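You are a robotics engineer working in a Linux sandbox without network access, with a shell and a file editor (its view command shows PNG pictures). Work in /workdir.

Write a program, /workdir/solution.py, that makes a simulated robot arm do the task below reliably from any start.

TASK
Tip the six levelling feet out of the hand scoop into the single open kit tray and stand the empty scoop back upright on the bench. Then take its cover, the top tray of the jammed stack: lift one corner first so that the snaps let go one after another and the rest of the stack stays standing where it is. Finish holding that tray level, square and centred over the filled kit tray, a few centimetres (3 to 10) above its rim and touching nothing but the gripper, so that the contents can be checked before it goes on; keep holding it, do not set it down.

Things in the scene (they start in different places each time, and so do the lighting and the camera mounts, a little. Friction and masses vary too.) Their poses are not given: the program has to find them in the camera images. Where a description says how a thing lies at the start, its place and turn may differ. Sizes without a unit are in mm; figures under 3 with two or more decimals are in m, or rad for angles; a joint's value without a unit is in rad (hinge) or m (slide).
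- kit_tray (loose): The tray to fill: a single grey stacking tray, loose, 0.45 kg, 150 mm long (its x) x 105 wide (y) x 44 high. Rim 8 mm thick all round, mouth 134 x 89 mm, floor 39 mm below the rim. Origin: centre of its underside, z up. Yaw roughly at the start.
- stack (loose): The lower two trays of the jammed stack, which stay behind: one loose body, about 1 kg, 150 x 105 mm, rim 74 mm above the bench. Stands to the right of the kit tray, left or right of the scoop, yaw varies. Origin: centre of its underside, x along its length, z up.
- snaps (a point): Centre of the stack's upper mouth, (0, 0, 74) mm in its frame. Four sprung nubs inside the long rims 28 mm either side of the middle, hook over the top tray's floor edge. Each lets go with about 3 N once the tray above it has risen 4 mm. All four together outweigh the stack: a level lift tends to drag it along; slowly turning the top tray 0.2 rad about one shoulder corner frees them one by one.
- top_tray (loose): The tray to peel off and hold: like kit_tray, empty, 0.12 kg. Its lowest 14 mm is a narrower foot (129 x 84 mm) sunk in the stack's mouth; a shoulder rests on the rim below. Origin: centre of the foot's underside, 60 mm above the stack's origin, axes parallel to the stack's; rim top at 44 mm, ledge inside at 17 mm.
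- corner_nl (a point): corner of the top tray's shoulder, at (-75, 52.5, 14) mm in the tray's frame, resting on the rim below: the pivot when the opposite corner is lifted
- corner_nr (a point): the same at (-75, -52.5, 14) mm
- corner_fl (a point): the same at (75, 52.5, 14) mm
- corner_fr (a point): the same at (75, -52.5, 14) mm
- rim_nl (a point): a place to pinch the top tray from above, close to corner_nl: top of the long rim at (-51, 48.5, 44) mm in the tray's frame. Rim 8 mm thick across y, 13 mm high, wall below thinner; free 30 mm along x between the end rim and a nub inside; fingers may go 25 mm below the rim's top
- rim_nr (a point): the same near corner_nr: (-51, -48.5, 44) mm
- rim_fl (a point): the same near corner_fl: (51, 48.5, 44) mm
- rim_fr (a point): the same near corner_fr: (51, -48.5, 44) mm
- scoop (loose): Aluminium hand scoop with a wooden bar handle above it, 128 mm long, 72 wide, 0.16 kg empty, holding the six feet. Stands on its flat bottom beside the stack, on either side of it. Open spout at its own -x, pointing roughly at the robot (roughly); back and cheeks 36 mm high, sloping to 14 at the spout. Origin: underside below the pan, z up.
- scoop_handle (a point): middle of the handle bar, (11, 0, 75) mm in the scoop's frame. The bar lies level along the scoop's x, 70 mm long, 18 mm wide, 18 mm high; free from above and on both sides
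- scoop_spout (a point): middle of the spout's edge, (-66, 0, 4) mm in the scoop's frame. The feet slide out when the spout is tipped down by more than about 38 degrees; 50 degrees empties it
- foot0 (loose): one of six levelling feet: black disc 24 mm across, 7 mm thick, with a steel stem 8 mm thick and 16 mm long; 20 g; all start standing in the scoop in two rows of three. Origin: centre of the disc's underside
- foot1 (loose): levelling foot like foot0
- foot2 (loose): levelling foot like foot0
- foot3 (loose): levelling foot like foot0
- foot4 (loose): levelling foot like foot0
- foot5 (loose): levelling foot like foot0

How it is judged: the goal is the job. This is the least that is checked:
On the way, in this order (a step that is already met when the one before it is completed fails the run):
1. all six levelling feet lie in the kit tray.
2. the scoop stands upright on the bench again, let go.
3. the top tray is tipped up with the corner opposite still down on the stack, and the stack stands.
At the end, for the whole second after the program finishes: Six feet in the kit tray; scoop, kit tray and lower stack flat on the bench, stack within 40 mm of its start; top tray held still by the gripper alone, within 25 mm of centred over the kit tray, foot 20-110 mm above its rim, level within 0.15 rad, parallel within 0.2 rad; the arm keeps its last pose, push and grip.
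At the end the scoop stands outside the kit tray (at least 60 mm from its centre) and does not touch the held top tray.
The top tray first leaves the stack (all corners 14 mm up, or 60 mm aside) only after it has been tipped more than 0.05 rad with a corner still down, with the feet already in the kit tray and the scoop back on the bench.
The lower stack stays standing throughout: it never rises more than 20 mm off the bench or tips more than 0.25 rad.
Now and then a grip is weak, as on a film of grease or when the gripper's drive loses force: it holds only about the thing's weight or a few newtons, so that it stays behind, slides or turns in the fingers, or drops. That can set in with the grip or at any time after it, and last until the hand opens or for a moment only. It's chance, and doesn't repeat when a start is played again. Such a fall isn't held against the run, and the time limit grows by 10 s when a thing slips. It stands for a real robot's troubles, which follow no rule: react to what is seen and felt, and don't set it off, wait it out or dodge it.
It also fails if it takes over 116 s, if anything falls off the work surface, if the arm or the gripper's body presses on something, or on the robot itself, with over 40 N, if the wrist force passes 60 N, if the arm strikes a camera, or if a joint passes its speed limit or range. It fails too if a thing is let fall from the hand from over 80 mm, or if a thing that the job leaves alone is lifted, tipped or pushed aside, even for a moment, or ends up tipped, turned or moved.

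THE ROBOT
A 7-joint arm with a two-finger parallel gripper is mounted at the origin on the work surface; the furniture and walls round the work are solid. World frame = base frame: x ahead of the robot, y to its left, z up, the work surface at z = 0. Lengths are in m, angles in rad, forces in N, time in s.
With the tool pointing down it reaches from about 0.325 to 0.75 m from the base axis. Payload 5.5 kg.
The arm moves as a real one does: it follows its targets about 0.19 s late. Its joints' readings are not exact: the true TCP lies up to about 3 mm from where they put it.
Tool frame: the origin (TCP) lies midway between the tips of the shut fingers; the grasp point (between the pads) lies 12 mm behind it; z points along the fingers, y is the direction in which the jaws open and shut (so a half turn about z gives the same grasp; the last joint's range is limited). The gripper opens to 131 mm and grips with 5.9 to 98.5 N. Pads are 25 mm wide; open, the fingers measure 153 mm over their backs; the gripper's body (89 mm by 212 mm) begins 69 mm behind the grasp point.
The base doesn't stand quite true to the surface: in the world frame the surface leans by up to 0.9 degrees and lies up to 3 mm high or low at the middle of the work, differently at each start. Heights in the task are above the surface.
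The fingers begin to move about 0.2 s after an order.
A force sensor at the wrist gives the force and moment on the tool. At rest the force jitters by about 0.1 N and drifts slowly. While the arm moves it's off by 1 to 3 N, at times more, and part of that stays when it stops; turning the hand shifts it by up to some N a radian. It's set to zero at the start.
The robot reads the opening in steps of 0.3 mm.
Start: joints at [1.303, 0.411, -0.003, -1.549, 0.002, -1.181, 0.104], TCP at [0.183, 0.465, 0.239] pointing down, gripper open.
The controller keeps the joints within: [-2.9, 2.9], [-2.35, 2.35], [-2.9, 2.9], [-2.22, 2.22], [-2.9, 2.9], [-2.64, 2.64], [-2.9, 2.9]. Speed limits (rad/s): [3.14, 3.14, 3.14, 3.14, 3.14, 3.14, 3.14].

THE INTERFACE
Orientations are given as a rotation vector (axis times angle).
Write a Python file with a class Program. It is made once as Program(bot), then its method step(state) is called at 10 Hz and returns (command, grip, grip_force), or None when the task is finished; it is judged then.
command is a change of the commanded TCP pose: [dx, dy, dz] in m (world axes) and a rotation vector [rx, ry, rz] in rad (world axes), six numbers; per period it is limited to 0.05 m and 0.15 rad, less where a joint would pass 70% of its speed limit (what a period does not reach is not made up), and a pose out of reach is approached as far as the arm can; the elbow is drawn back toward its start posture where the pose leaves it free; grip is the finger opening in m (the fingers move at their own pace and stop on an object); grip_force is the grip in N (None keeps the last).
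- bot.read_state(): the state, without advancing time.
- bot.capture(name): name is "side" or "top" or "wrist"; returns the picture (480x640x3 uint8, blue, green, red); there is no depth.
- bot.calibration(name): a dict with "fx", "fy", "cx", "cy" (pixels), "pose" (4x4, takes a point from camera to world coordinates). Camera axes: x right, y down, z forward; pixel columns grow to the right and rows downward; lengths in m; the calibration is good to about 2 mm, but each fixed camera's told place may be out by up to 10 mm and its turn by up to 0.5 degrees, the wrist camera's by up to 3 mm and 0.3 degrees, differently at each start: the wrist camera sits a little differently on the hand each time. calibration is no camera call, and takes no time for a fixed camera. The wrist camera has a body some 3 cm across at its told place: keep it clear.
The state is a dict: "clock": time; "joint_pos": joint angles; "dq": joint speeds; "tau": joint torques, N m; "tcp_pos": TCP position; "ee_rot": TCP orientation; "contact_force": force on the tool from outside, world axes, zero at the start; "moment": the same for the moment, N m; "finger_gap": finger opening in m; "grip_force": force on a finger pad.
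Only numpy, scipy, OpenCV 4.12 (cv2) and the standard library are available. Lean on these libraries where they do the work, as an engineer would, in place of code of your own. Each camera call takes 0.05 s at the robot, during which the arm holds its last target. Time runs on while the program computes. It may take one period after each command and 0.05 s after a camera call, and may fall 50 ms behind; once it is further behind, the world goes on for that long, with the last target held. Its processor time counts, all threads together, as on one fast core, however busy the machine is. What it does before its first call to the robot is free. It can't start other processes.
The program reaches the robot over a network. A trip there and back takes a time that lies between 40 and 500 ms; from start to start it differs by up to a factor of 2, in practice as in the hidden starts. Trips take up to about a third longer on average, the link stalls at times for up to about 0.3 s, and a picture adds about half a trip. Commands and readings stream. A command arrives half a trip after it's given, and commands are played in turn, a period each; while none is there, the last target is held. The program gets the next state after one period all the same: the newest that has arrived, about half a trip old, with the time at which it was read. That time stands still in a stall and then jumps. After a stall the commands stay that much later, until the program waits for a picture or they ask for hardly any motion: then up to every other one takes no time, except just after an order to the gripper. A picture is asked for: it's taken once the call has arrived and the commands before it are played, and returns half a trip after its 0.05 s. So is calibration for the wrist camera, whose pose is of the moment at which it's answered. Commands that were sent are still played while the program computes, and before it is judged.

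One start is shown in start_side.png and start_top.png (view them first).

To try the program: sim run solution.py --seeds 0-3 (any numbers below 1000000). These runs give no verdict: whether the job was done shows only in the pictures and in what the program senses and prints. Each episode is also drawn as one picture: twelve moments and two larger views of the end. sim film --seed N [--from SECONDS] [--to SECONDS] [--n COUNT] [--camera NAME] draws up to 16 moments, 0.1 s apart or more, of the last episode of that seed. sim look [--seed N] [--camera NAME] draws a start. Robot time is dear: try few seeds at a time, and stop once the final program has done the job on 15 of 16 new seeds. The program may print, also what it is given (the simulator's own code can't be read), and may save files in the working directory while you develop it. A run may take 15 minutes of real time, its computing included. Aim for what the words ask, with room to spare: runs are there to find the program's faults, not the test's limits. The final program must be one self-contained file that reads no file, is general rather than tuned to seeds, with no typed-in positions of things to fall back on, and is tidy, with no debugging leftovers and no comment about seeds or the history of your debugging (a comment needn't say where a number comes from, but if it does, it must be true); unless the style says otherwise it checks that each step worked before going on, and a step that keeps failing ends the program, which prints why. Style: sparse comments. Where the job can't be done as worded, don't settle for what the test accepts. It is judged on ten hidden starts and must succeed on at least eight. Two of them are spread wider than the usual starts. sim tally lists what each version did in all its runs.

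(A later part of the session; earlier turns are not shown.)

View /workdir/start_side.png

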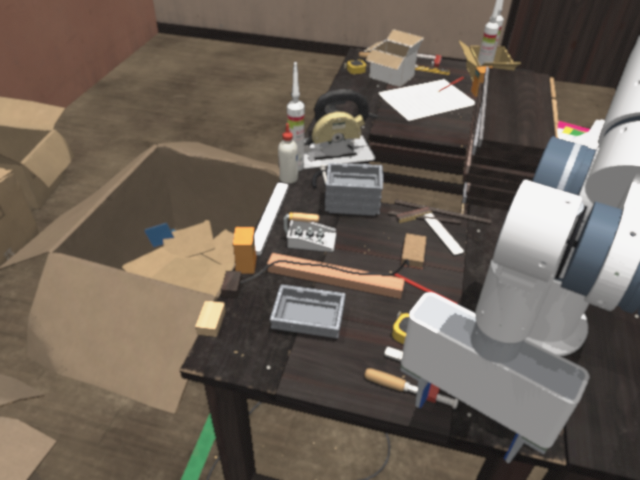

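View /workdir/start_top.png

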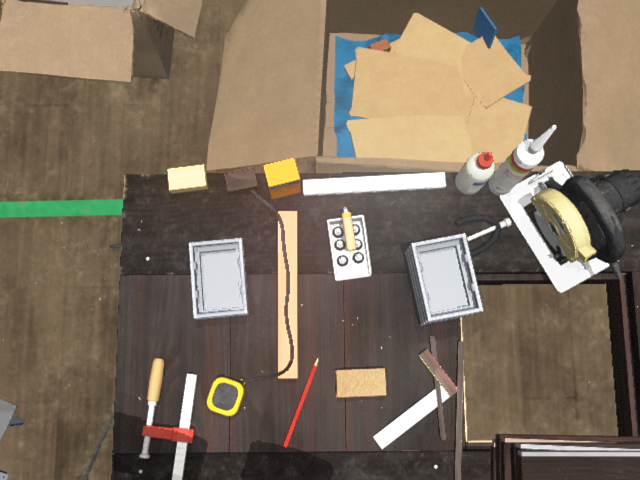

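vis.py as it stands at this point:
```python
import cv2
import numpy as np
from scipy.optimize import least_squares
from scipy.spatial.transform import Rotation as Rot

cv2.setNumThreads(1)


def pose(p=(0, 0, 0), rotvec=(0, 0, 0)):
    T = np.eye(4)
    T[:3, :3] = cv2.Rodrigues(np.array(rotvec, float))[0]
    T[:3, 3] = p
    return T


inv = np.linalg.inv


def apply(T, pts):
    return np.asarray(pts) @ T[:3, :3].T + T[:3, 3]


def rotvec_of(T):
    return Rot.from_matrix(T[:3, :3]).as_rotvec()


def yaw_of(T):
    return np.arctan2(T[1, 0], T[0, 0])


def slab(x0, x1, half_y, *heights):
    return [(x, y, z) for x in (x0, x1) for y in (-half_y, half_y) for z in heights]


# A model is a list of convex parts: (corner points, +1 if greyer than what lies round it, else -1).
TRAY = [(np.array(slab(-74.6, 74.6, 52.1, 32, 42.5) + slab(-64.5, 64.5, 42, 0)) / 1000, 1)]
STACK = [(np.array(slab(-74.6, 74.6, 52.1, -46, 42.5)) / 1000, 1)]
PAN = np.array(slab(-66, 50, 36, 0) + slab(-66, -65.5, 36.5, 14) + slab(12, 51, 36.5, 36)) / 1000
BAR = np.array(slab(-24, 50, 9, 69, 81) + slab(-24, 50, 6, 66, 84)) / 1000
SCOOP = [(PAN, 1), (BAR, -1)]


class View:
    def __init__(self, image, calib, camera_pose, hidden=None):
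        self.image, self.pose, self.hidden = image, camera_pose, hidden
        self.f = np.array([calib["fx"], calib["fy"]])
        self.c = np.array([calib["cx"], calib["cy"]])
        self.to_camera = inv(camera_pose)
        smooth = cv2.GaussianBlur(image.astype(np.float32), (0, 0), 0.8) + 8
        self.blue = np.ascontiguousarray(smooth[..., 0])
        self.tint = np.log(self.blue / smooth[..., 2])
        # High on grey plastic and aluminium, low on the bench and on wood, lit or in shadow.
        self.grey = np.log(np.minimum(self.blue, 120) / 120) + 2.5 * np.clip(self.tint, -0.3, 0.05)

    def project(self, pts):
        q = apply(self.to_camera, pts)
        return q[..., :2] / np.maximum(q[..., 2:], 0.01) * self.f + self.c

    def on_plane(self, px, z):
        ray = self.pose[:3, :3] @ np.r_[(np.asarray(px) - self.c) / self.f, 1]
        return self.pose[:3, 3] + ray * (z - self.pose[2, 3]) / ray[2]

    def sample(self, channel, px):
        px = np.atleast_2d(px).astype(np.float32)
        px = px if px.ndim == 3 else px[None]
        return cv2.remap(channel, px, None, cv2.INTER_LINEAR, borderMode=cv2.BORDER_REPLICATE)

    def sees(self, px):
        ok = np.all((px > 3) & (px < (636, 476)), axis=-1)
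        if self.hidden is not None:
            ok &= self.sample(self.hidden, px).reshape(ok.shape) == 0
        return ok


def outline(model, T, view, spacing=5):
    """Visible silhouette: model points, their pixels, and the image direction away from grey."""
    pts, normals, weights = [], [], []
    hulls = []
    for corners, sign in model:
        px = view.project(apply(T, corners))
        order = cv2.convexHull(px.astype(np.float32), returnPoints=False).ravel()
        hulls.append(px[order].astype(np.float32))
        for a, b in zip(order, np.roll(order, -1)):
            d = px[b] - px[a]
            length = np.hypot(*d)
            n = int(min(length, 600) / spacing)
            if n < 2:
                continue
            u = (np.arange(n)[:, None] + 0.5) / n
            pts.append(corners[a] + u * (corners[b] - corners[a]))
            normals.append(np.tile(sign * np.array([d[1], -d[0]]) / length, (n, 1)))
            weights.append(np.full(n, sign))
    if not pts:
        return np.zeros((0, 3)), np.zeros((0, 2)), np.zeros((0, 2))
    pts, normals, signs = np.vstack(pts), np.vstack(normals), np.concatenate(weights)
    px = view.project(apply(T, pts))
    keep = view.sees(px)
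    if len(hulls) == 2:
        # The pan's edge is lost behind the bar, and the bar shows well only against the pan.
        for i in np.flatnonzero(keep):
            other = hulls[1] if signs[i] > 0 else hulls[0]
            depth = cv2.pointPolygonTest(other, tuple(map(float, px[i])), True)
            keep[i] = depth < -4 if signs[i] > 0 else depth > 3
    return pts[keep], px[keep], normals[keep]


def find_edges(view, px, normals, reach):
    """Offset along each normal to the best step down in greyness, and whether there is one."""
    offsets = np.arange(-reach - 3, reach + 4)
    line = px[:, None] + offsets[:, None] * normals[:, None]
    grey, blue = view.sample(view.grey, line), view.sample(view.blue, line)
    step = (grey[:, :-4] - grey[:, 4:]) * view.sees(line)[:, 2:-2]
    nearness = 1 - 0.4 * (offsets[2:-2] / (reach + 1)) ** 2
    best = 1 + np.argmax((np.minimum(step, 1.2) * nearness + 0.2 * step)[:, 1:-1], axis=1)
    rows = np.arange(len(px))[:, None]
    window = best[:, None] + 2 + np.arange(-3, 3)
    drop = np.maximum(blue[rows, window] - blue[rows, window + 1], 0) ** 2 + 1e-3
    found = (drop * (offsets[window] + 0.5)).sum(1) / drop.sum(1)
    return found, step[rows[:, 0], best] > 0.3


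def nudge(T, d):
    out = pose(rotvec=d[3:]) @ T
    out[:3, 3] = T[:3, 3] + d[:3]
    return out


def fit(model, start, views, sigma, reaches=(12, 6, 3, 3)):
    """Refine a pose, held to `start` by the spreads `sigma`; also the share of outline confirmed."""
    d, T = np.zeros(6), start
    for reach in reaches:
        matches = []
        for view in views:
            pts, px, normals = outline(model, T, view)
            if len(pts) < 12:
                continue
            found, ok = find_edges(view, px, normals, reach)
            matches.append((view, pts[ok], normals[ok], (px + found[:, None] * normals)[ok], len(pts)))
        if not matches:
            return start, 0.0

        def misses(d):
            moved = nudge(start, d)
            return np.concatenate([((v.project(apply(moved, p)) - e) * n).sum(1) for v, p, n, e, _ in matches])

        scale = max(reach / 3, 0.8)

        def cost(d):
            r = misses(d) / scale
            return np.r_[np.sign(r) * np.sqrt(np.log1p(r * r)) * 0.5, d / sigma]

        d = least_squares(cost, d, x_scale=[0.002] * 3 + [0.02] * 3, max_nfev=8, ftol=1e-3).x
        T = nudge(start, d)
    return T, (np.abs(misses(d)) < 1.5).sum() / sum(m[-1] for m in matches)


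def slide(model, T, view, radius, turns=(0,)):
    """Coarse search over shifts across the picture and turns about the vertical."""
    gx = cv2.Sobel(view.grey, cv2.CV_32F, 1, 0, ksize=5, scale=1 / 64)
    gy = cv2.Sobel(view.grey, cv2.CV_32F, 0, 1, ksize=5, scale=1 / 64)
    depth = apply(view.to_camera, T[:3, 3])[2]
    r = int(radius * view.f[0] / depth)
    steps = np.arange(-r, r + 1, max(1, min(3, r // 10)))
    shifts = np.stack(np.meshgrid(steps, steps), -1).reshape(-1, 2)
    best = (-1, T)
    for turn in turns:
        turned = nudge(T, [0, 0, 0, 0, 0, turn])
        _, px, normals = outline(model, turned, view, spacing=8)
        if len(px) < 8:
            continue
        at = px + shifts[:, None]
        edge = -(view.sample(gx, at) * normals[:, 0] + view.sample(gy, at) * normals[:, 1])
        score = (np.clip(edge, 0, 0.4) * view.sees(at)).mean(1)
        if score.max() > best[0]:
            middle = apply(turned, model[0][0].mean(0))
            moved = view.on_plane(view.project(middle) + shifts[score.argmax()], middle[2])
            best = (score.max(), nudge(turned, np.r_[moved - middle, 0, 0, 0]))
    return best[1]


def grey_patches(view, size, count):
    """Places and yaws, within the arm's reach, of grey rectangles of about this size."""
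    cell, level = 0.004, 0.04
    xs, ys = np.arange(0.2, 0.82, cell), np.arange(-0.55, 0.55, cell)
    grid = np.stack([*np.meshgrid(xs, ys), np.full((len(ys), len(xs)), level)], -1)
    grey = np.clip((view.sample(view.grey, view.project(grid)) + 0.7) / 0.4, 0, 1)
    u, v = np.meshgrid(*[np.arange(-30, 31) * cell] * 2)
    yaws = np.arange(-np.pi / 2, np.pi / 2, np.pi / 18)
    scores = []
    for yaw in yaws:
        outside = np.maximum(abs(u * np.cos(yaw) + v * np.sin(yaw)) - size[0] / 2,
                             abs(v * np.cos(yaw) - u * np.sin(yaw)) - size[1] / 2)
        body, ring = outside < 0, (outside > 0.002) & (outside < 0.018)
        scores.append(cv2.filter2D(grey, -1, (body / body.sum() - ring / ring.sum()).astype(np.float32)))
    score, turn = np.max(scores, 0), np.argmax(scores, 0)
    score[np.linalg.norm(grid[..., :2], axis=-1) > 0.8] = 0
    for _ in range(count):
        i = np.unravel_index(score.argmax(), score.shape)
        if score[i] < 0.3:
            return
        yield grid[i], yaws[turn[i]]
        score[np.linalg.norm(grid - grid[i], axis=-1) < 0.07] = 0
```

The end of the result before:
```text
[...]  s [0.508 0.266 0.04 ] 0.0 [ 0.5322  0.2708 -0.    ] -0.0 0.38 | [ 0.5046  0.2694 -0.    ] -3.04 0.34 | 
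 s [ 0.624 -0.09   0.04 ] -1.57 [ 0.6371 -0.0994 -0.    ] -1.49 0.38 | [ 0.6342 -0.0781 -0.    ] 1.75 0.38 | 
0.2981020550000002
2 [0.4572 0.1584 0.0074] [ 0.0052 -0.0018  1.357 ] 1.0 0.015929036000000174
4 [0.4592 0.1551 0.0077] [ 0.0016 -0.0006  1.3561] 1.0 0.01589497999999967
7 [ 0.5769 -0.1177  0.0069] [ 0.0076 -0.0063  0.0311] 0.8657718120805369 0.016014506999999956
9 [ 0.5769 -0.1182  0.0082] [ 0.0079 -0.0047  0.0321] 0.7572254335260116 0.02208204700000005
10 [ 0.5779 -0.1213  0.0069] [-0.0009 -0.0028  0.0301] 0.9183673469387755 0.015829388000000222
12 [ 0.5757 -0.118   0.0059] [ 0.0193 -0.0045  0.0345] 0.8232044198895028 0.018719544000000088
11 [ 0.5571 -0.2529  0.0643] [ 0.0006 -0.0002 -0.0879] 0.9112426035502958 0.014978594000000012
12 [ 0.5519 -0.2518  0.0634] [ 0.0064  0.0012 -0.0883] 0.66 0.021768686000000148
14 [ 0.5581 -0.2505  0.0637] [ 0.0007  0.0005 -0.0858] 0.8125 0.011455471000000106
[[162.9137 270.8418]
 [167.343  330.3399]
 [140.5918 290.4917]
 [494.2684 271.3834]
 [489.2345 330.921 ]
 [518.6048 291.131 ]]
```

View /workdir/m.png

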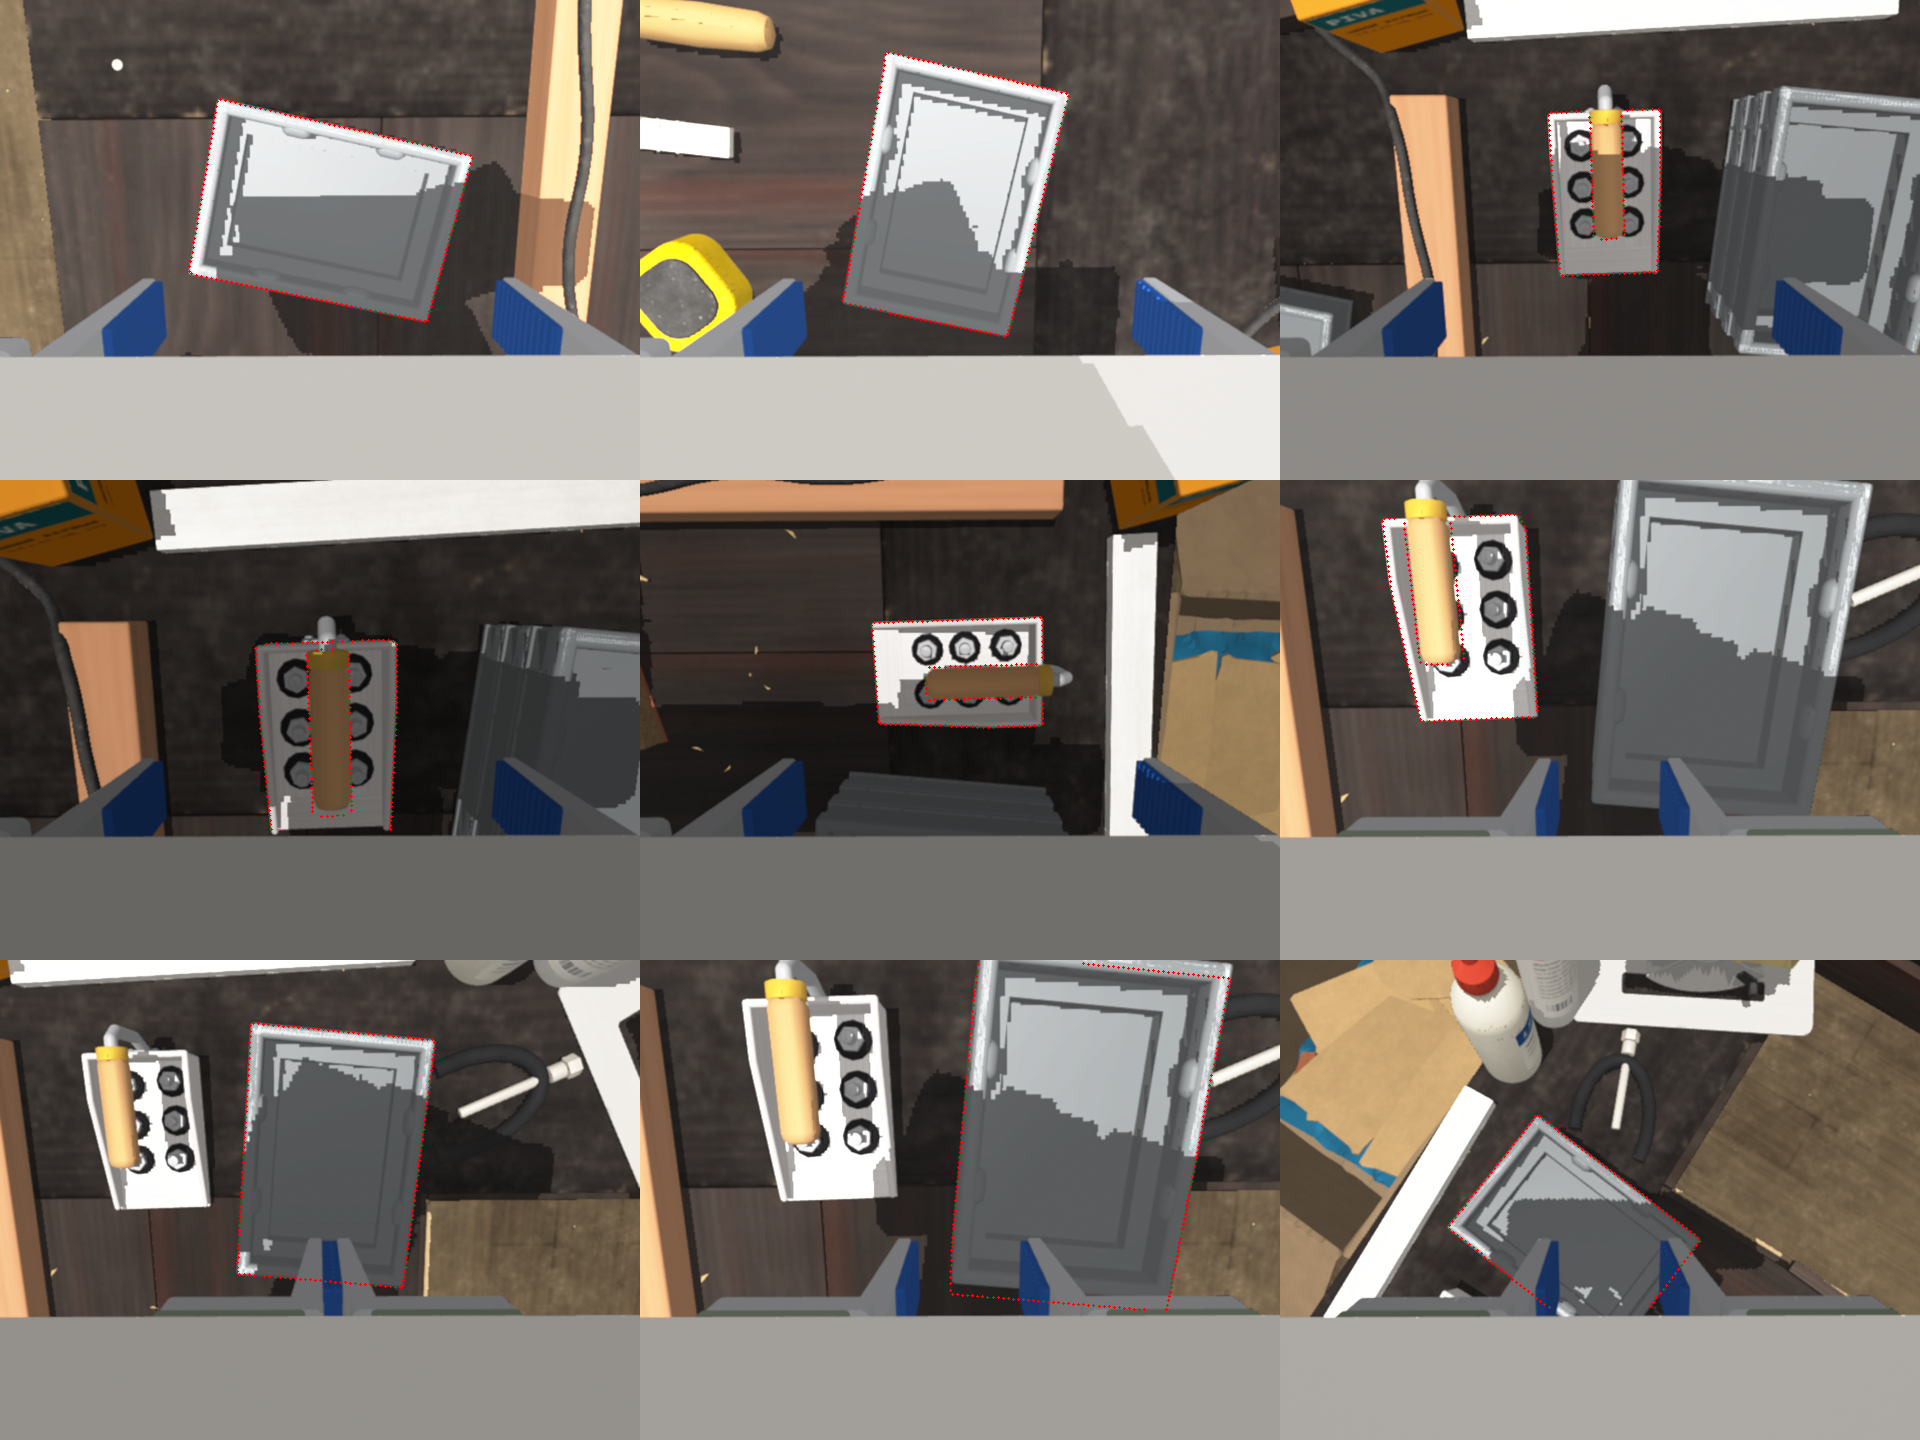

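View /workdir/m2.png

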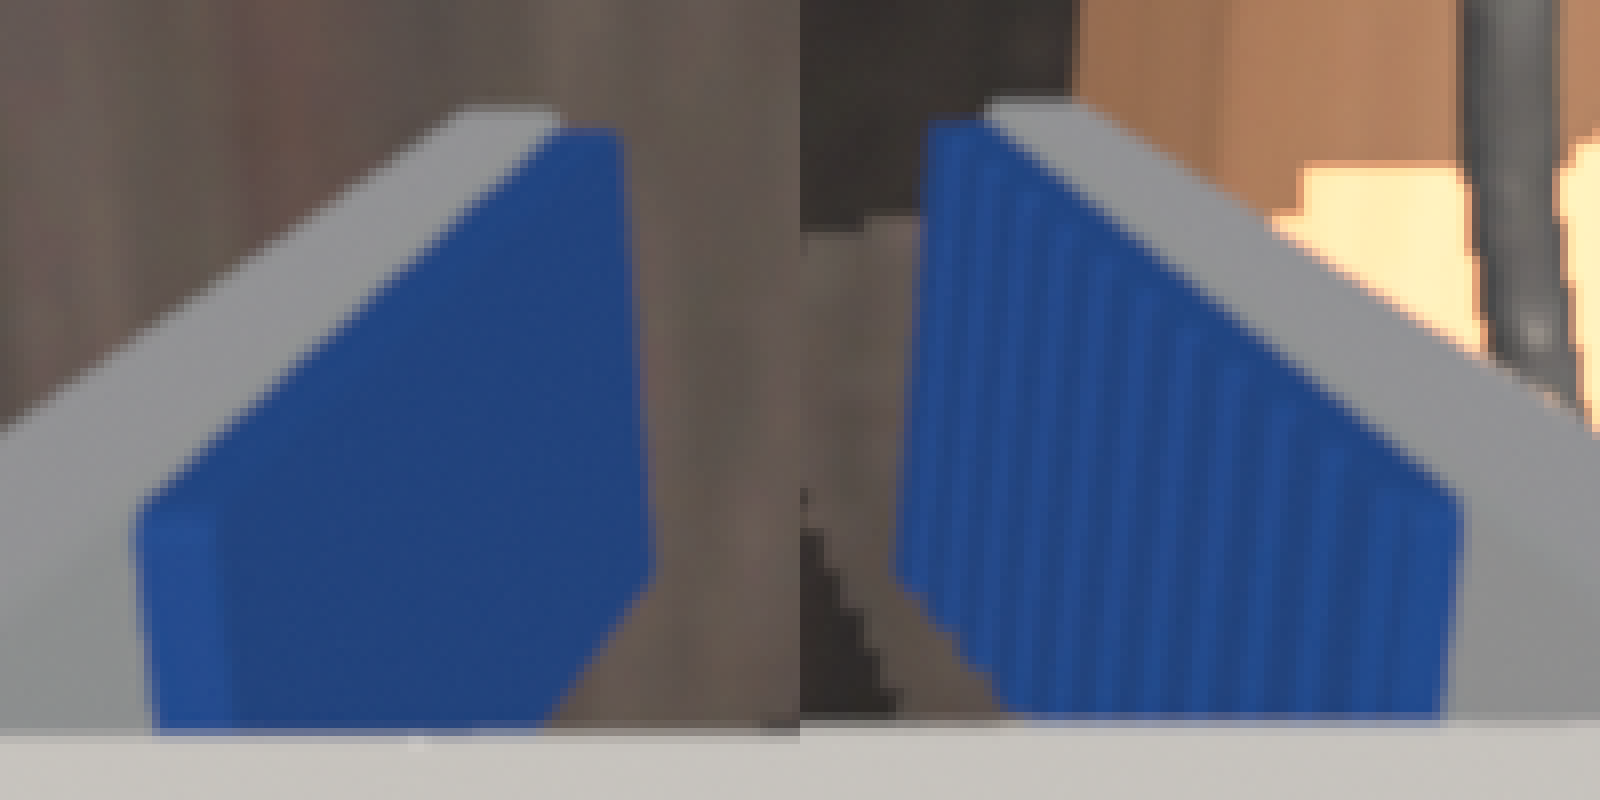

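```bash
cd /workdir; cat > main.py <<'E'


def pad_corners(image):
    """The two ends of each pad's tip edge in a wrist picture with the jaws wide open."""
    b, _, r = cv2.split(cv2.resize(image, None, fx=3, fy=3, interpolation=cv2.INTER_CUBIC).astype(np.float32))
    blue = (b > 1.75 * r + 6).astype(np.uint8)
    blue[:750] = 0
    corners = []
    for inward, columns in ((1, slice(0, 960)), (-1, slice(960, None))):
        n, labels, stats, _ = cv2.connectedComponentsWithStats(blue[:, columns])
        if n < 2:
            return None
        v, u = np.nonzero(labels == 1 + stats[1:, cv2.CC_STAT_AREA].argmax())
        u = u + columns.start
        for slope in (-0.8, 0.3):
            i = np.argmax(inward * u + slope * v)
            corners.append(((u[i] + 0.5) / 3 - 0.5, (v[i] + 0.5) / 3 - 0.5))
    return np.array(corners)


def down(p, yaw):
    return pose(p, (0, 0, yaw)) @ FLIP


def raised(T, dz):
    return pose((0, 0, dz)) @ T


def at_height(T, z):
    return raised(T, z - T[2, 3])


def turned_about(point, rotvec):
    return pose(point, rotvec) @ pose(-np.asarray(point))


def tilt_of(T):
    return np.arccos(np.clip(T[2, 2], -1, 1))


def wrap(angle, period=2 * np.pi):
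    return (angle + period / 2) % period - period / 2


def azimuth(T):
    return np.arctan2(T[1, 3], T[0, 3])


def facing_out(T):
    """Of a tray's two equal poses, the one whose x points away from the robot."""
    return T if np.cos(yaw_of(T) - azimuth(T)) > 0 else T @ pose(rotvec=(0, 0, np.pi))


def ease(u):
    return 0.5 - 0.5 * np.cos(np.pi * np.clip(u, 0, 1))


FLIP = pose(rotvec=(np.pi, 0, 0))
OPEN = 0.131
RIM = 0.044
TOP_TRAY_Z = 0.060
SPOUT = np.array([-0.066, 0, 0.004])
SCOOP_GRIP = down((0.006, 0, 0.053), 0)
TRAY_GRIP = down((-0.0505, 0.0485, RIM - 0.020), 0)
PIVOT = np.array([0.075, -0.0525, 0.014])
POUR_ANGLE = np.radians(56)
PEEL_ANGLE = 0.21

FLAT = np.array([0.05, 0.05, 0.001, 0.001, 0.001, 0.5])
STANDING = np.array([0.03, 0.03, 0.02, 0.01, 0.01, 0.2])
ANY_POSE = np.array([0.03, 0.03, 0.03, 0.3, 0.3, 0.3])
IN_JAWS = np.array([0.01, 0.001, 0.02, 0.01, 0.3, 0.01])


class Failed(Exception):
    pass


class Lost(Exception):
    pass


class Program:
    def __init__(self, bot):
        self.bot = bot
        self.state = bot.read_state()
        self.target = self.hand()
        self.opening, self.force = OPEN, 30.0
        self.held_gap = None
        self.job = self.run()

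    def step(self, state):
        self.state = state
        try:
            return next(self.job), self.opening, self.force
        except StopIteration:
            return None
        except (Failed, Lost) as reason:
            self.say(f"giving up: {reason}")
            return None

    def say(self, text):
        print(f"{self.state['clock']:6.1f} s  {text}")

    # Motion

    def hand(self):
        return pose(self.state["tcp_pos"], self.state["ee_rot"])

    def send(self, T):
        command = np.r_[T[:3, 3] - self.target[:3, 3], rotvec_of(T @ inv(self.target))]
        self.target = T
        yield command
        if self.held_gap and self.state["finger_gap"] < self.held_gap / 2:
            self.held_gap = None
            raise Lost("it left the fingers")

    def wait(self, seconds):
        for _ in range(round(seconds * 10)):
            yield from self.send(self.target)

    def move(self, *goals, speed=0.3, turn_speed=0.9):
        """Through the poses in turn, each leg starting shortly before the last one ends."""
        start = last = self.target
        legs, t = [], 0.0
        for goal in goals:
            shift, turn = goal[:3, 3] - last[:3, 3], rotvec_of(goal @ inv(last))
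            length, angle = np.linalg.norm(shift), np.linalg.norm(turn)
            last = goal
            duration = max(1.57 * length / speed, 1.57 * angle / turn_speed, 2.4 * np.sqrt(length), 0.1)
            legs.append((t, duration, shift, turn))
            t += 0.78 * duration
        for now in np.arange(0.1, max(t0 + d for t0, d, _, _ in legs) + 0.1, 0.1):
            T = start
            for t0, duration, shift, turn in legs:
                T = nudge(T, ease((now - t0) / duration) * np.r_[shift, turn])
            yield from self.send(T)

    def travel(self, goal, height, **pace):
        """Up to at least `height`, across, and down."""
        first = at_height(self.target, max(height, self.target[2, 3]))
        yield from self.move(first, at_height(goal, max(height, goal[2, 3])), goal, **pace)

    def settle(self):
        yield from self.wait(0.3)
        # This call is answered only once every command sent has been played.
        self.bot.calibration("wrist")
        self.state = self.bot.read_state()
        for _ in range(15):
            if np.abs(self.state["dq"]).max() < 0.025:
                break
            yield from self.wait(0.1)

    def resync(self):
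        """At rest in free air, whatever parts the hand from its target is drift of the target."""
        self.target = self.hand()

    def set_jaws(self, opening, force=None):
        self.held_gap = None
        self.opening, self.force = opening, force or self.force
        yield from self.wait(0.3)
        yield from self.settle()
        gaps = []
        while len(gaps) < 3 or (np.ptp(gaps[-3:]) > 0.0005 and len(gaps) < 25):
            clock = self.state["clock"]
            yield from self.wait(0.1)
            if self.state["clock"] > clock:
                gaps.append(self.state["finger_gap"])

    # Seeing

    def fixed_view(self, name):
        calib = self.bot.calibration(name)
        return View(self.bot.capture(name), calib, calib["pose"])

    def wrist_view(self, frame="world"):
        image = self.bot.capture("wrist")
        self.state = self.bot.read_state()
        view = View(image, self.wrist, self.eye, np.zeros(image.shape[:2], np.uint8))
        half = self.state["finger_gap"] / 2
        view.hidden[int(view.project(np.array([-0.011, 0, 0]))[1]):] = 1
        for side in (-1, 1):
            finger = [(x, side * (half + y), z) for x in (-0.014, 0.014)
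                      for y, z in ((-0.001, 0.001), (0.010, 0.001), (-0.001, -0.07), (0.018, -0.07))]
            cv2.fillConvexPoly(view.hidden, cv2.convexHull(view.project(np.array(finger)).astype(np.int32)), 1)
        if frame == "world":
            view.place(self.hand() @ self.eye)
        return view

    def calibrate_eye(self):
        """Correct the wrist camera's told place so that the pads appear where they are."""
        self.wrist = self.bot.calibration("wrist")
        image = self.bot.capture("wrist")
        self.state = self.bot.read_state()
        self.eye = told = inv(self.hand()) @ self.wrist["pose"]
        seen = pad_corners(image)
        if seen is None:
            raise Failed("the finger pads are not in the wrist picture")
        half = self.state["finger_gap"] / 2
        tips = np.array([(x, y, 0) for y in (-half, half) for x in (0.0118, -0.0118)])
        view = View(image, self.wrist, told)

        def cost(d):
            view.place(nudge(told, d))
            return np.r_[(view.project(tips) - seen).ravel() / 0.7, d / ([0.002] * 3 + [0.003] * 3)]

        d = least_squares(cost, np.zeros(6), x_scale=0.002, loss="soft_l1").x
        self.eye = nudge(told, d)
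        DBG('eye', d, cost(d)[:8])

    def search(self, view, model, size, z, yaws=(0,)):
        """Poses of a model standing at height z in a fixed camera's picture, best first."""
        found = []
        for p, yaw in grey_patches(view, size, 5):
            for extra in yaws:
                T = slide(model, pose((p[0], p[1], z), (0, 0, yaw + extra)), view, 0.03, (-0.1, 0, 0.1))
                found.append(fit(model, T, [view], FLAT, (4, 2)))
        return sorted(found, key=lambda f: -f[1])

    def survey(self):
        view = self.fixed_view("top")
        kits = [f for f in self.search(view, TRAY, (0.155, 0.11), 0) if f[1] > 0.55]
        stacks = [f for f in self.search(view, STACK, (0.155, 0.11), TOP_TRAY_Z) if f[1] > 0.55]
        pairs = [(a + b, kit, stack) for kit, a in kits for stack, b in stacks if kit[1, 3] > stack[1, 3] + 0.1]
        scoops = self.search(view, SCOOP, (0.12, 0.075), 0, (0, np.pi))
        if not pairs or not scoops or scoops[0][1] < 0.55:
            raise Failed("the top camera does not show the kit tray, the stack and the scoop")
        _, kit, stack = max(pairs, key=lambda pair: pair[0])
        self.kit, self.tray, self.scoop = facing_out(kit), facing_out(stack), scoops[0][0]
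        DBG('survey', _, scoops[0][1], kit[:3, 3], stack[:3, 3], self.scoop[:3, 3])

    def clear_height(self):
        return self.tray[2, 3] + RIM + 0.05

    def hover(self, T, yaw, height):
        """Bring the wrist camera to look down on a thing from `height` above its origin."""
        self.opening = OPEN
        goal = down(T[:3, 3] + (0, 0, height), yaw) @ pose((-0.03, 0, 0))
        yield from self.travel(goal, self.clear_height(), speed=0.4, turn_speed=1.2)
        yield from self.settle()
        self.resync()

    def measure(self, name, model, guess, sigma=STANDING):
        view = self.wrist_view()
        T, support = fit(model, slide(model, guess, view, 0.035, (-0.08, 0, 0.08)), [view], sigma)
        DBG(name, T[:3, 3], rotvec_of(T), support, view=view, model=model, T=T)
        if support < 0.6:
            raise Failed(f"the wrist camera does not find the {name}")
        return T, view

    def held_pose(self, model, expected):
        """Where the thing is in the tool frame; it can only slide or turn between the pads."""
        view = self.wrist_view("tool")
        best = fit(model, expected, [view], IN_JAWS, (8, 4, 3))
        DBG('held', (best[0] - expected)[:3, 3], rotvec_of(best[0] @ inv(expected)), best[1], view=view, model=model, T=best[0])
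        return best[0], view

    # The job

    def grasp(self, goal, opening, width, force, entry):
        self.opening = opening
        yield from self.move(goal @ pose((0, 0, -entry - 0.02)), goal @ pose((0, 0, -entry)), speed=0.15)
        yield from self.settle()
        DBG('entry', self.hand()[:3, 3] - self.target[:3, 3], self.state["contact_force"])
        yield from self.move(goal, speed=0.06)
        yield from self.wait(0.2)
        yield from self.set_jaws(0, force)
        DBG('grasp', self.hand()[:3, 3] - self.target[:3, 3], self.state["contact_force"], self.state["finger_gap"], self.state["grip_force"])
        self.held_gap = self.state["finger_gap"]

    def pour_heading(self):
        """Yaw of the scoop: across the arm, where it has room to tilt, and near the tray's length."""
        options = azimuth(self.kit) + np.radians(np.r_[-90:-64:5, 65:91:5])
        return options[np.argmin(abs(wrap(options - yaw_of(self.kit), np.pi)))]

    def pouring(self, heading, angle):
        """Scoop pose with the spout over the kit tray, tipped down by `angle`."""
        lift = RIM + 0.008 + 0.018 * (1 - angle / POUR_ANGLE)
        spout = pose(self.kit[:3, 3] + (0, 0, lift), (0, 0, heading)) @ pose((0.016, 0, 0))
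        return spout @ pose(rotvec=(0, -angle, 0)) @ pose(-SPOUT)

    def empty_scoop(self):
        yield from self.hover(self.scoop, yaw_of(self.scoop), 0.17)
        self.scoop, _ = self.measure("scoop", SCOOP, self.scoop)
        home = self.scoop
        yield from self.grasp(home @ SCOOP_GRIP, 0.045, 0.018, 60, 0.029)
        held = inv(self.hand()) @ home
        self.held_pose(SCOOP, held)
        yield from self.move(raised(self.target, 0.02))
        yield from self.settle()
        self.held_pose(SCOOP, held)
        heading = self.pour_heading()
        height = (self.tray[2, 3] + RIM + 0.025 if home[1, 3] < self.tray[1, 3] else home[2, 3] + 0.075) + 0.053
        yield from self.travel(self.pouring(heading, 0) @ inv(held), height)
        yield from self.settle()
        self.held_pose(SCOOP, held)
        for angle in np.r_[0.45 * ease(np.arange(1, 13) / 12), 0.45 + (POUR_ANGLE - 0.45) * ease(np.arange(1, 36) / 35)]:
            yield from self.send(self.pouring(heading, angle) @ inv(held))
        yield from self.wait(0.5)
        yield from self.settle()
        self.held_pose(SCOOP, held)
        DBG('q', self.state['joint_pos'], self.hand()[:3, 3] - self.target[:3, 3])
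        for u in ease(np.arange(1, 19) / 18):
            yield from self.send(self.pouring(heading, POUR_ANGLE * (1 - u)) @ inv(held))
        yield from self.travel(raised(home, 0.03) @ inv(held), height)
        yield from self.settle()
        self.held_pose(SCOOP, held)
        self.force = 15
        yield from self.move(raised(home, 0.001) @ inv(held), speed=0.05)
        yield from self.settle()
        DBG('set', self.state['contact_force'])
        yield from self.set_jaws(0.045)
        yield from self.move(raised(self.target, 0.04))
        yield from self.hover(self.scoop, yaw_of(self.scoop), 0.17)
        self.scoop, _ = self.measure("scoop", SCOOP, self.scoop)

    def look_at_kit(self):
        yield from self.hover(self.kit, azimuth(self.kit), RIM + 0.15)
        self.kit, view = self.measure("kit tray", TRAY, self.kit)

    def fetch_cover(self):
        yield from self.hover(self.tray, yaw_of(self.tray), RIM + 0.12)
        self.tray, _ = self.measure("top tray", TRAY, self.tray)
        yield from self.grasp(self.tray @ TRAY_GRIP, 0.032, 0.008, 60, 0.018)
        held = inv(self.hand()) @ self.tray
        self.held_pose(TRAY, held)
        start, pivot = self.target, apply(self.tray, PIVOT)
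        axis = self.tray[:3, :3] @ np.array([1, 1, 0]) / np.sqrt(2)
        for u in ease(np.arange(1, 41) / 40):
            yield from self.send(turned_about(pivot, axis * PEEL_ANGLE * u) @ start)
        yield from self.settle()
        self.held_pose(TRAY, held)
        yield from self.move(raised(self.target, 0.025), raised(start, 0.045), speed=0.05)
        yield from self.settle()
        self.held_pose(TRAY, held)
        goal = raised(facing_out(self.kit), RIM + 0.06)
        yield from self.travel(goal @ inv(held), self.target[2, 3] + 0.01)
        yield from self.settle()
        self.held_pose(TRAY, held)
        yield from self.wait(0.5)

    def run(self):
        self.survey()
        yield from self.hover(self.kit, azimuth(self.kit), RIM + 0.15)
        self.calibrate_eye()
        self.kit, _ = self.measure("kit tray", TRAY, self.kit)
        yield from self.empty_scoop()
        yield from self.look_at_kit()
        yield from self.fetch_cover()
        self.say("done")
E
python3 - <<'E'
s=open('vis.py').read()
s=s.replace('''        self.image, self.pose, self.hidden = image, camera_pose, hidden
''','''        self.image, self.hidden = image, hidden
        self.place(camera_pose)
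''').replace('''        self.to_camera = inv(camera_pose)
        smooth''','''        smooth''').replace('''    def project(self''','''    def place(self, camera_pose):
        self.pose, self.to_camera = camera_pose, inv(camera_pose)

    def project(self''').replace("slab(-24, 50, 9, 69, 81) + slab(-24, 50, 6, 66, 84)","slab(-20, 50, 8.7, 70, 80) + slab(-22, 50, 5, 66.5, 83.5)")
open('vis.py','w').write(s)
E
cat > hook.py <<'E'

import pickle,time as _t,os
np.set_printoptions(precision=4,suppress=True,linewidth=200)
_L={'st':[],'v':[]}; _P=[None]
def DBG(name,*a,view=None,model=None,T=None):
    print(f"{_P[0].state['clock']:6.1f}   .{name}",*[np.round(x,4) if not isinstance(x,str) else x for x in a])
    if view is not None: _L['v'].append((name,_P[0].state['clock'],view.image,view.pose,view.hidden,view.f,view.c,model,T,_P[0].hand()))
_Base=Program
class Program(_Base):
    def __init__(s,bot):
        _P[0]=s; _L['st'].clear(); _L['v'].clear(); super().__init__(bot)
    def fixed_view(s,n):
        v=super().fixed_view(n); DBG(n,view=v); return v
    def step(s,st):
        _L['st'].append((st,s.target,s.opening,s.force))
        r=None
        try: r=super().step(st)
        finally:
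            if r is None:
                f=f'd/run_{int(_t.time()*1000)%10**8}.pkl'; pickle.dump(_L,open(f,'wb')); print('LOG',f)
        return r
E
cat > show.py <<'E'
import sys,pickle
from vis import *
L=pickle.load(open(sys.argv[1],'rb'));o=[]
t0,t1=(float(sys.argv[2]),float(sys.argv[3])) if len(sys.argv)>2 else (0,999)
for name,t,im,P,hid,f,c,model,T,H in L['v']:
    if not t0<=t<=t1: continue
    v=View(im,dict(fx=f[0],fy=f[1],cx=c[0],cy=c[1]),P,hid);im=im.copy()
    if model is not None and T is not None:
        for p in outline(model,T,v)[1]: cv2.circle(im,tuple(np.round(p).astype(int).tolist()),1,(0,0,255),-1)
    cv2.putText(im,f'{name} {t:.1f}',(10,460),0,1,(255,0,0),2);o.append(im)
while len(o)%4:o.append(o[0]*0)
m=np.vstack([np.hstack(o[i:i+4]) for i in range(0,len(o),4)])
cv2.imwrite('m.png',cv2.resize(m,None,fx=.78,fy=.78,interpolation=cv2.INTER_AREA))
E
cat vis.py main.py hook.py > dev.py; sim run dev.py --seeds 0-1
```

```text
seed 0: ran (47.69 s, 0.33 s of it while the program computed)
  peaks (forces smoothed over 0.04 s; joint_speed as a share of its limit): {'wrist_N': 25.64, 'joint_speed': 0.47}
  printed:
       0.0   .top
       0.0   .survey 2.0 0.7727 [0.466  0.1585 0.0001] [ 0.5631 -0.254   0.0601] [ 0.5806 -0.1198  0.0001]
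       3.5   .eye [ 0.0014  0.0001  0.0025 -0.0004  0.0003  0.001 ] [ 0.1857 -2.0277  0.2129  0.8407 -0.0506 -1.1511 -0.3561  3.1768]
       4.0   .kit tray [0.4591 0.1583 0.0048] [ 0.003  -0.0007  1.3558] 1.0
       6.4   .scoop [ 0.5785 -0.1177  0.004 ] [ 0.0097 -0.0132  0.0313] 0.7727
       8.2   .entry [-0.0007 -0.0008 -0.0006] [ 4.2361 -3.8553  0.6214]
      10.3   .grasp [-0.0006 -0.001  -0.0004] [ 1.618  -1.5488 18.7387] 0.0174 59.9941
      10.7   .held [0.0006 0.0007 0.0004] [0.0028 0.0057 0.0001] 0.7563
      11.9   .held [0.0005 0.0007 0.0006] [0.0034 0.0051 0.0004] 0.7479
      16.1   .held [ 0.0006  0.0007 -0.0001] [ 0.0025  0.0049 -0.0005] 0.6891
      22.1   .held [-0.0005  0.0007  0.0005] [ 0.0031 -0.0196  0.0004] 0.8571
      22.1   .q [-0.4804  0.6763  0.275  -1.8506  0.9444 -1.0698 -2.3749] [-0.0001 -0.0012  0.0006]
      28.1   .held [-0.0002  0.0007  0.0003] [ 0.003  -0.0152  0.0005] 0.8403
      30.0   .set [ 2.1804 -1.9587 16.2705]
      33.9   .scoop [ 0.579  -0.1194  0.0045] [ 0.0108 -0.0255  0.0291] 1.0
      36.4   .kit tray [0.4592 0.1584 0.0045] [ 0.0049 -0.001   1.3554] 1.0
      39.4   .top tray [ 0.5592 -0.253   0.0622] [ 0.0007 -0.0011 -0.0888] 1.0
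      41.2   .entry [ 0.0006 -0.0006  0.0026] [ 4.6181 -4.5564  0.5391]
      43.0   .grasp [-0.0002 -0.0004  0.0006] [ 4.6831 -4.6081  1.2475] 0.0079 7.4198
      43.4   .held [ 0.0001 -0.0004  0.0004] [-0.0018  0.0003  0.0028] 0.9688
      46.1 s  giving up: it left the fingers
    LOG d/run_19867525.pkl
seed 1: stopped at 11.52 s: the force at the wrist passed 60 N (11.52 s, 0.37 s of it while the program computed)
  peaks (forces smoothed over 0.04 s; joint_speed as a share of its limit): {'wrist_N': 62.29, 'joint_speed': 0.24}
  printed:
       0.0   .top
       0.0   .survey 1.9821 0.9565 [0.5742 0.174  0.    ] [ 0.5475 -0.2759  0.0601] [ 0.5412 -0.1108  0.    ]
       4.5   .eye [-0.0056 -0.0068  0.0288  0.0035 -0.0004 -0.0071] [ -0.0925  -0.1869   0.4992  16.3253   0.5827 -61.951   -5.8898   0.3244]
       5.1   .kit tray [ 0.572   0.1716 -0.027 ] [ 0.0012  0.0027 -0.1096] 1.0
       7.9   .scoop [ 0.5419 -0.1132 -0.0261] [ 0.0047 -0.0099  0.2348] 0.8477
       9.8   .entry [ 0.0001 -0.001   0.0007] [-3.1834 -0.4992  0.2273]
seed 0 drawn, picture: /workdir/pics/film_4_0.png
seed 1 drawn, picture: /workdir/pics/film_4_1.png
2 run
```

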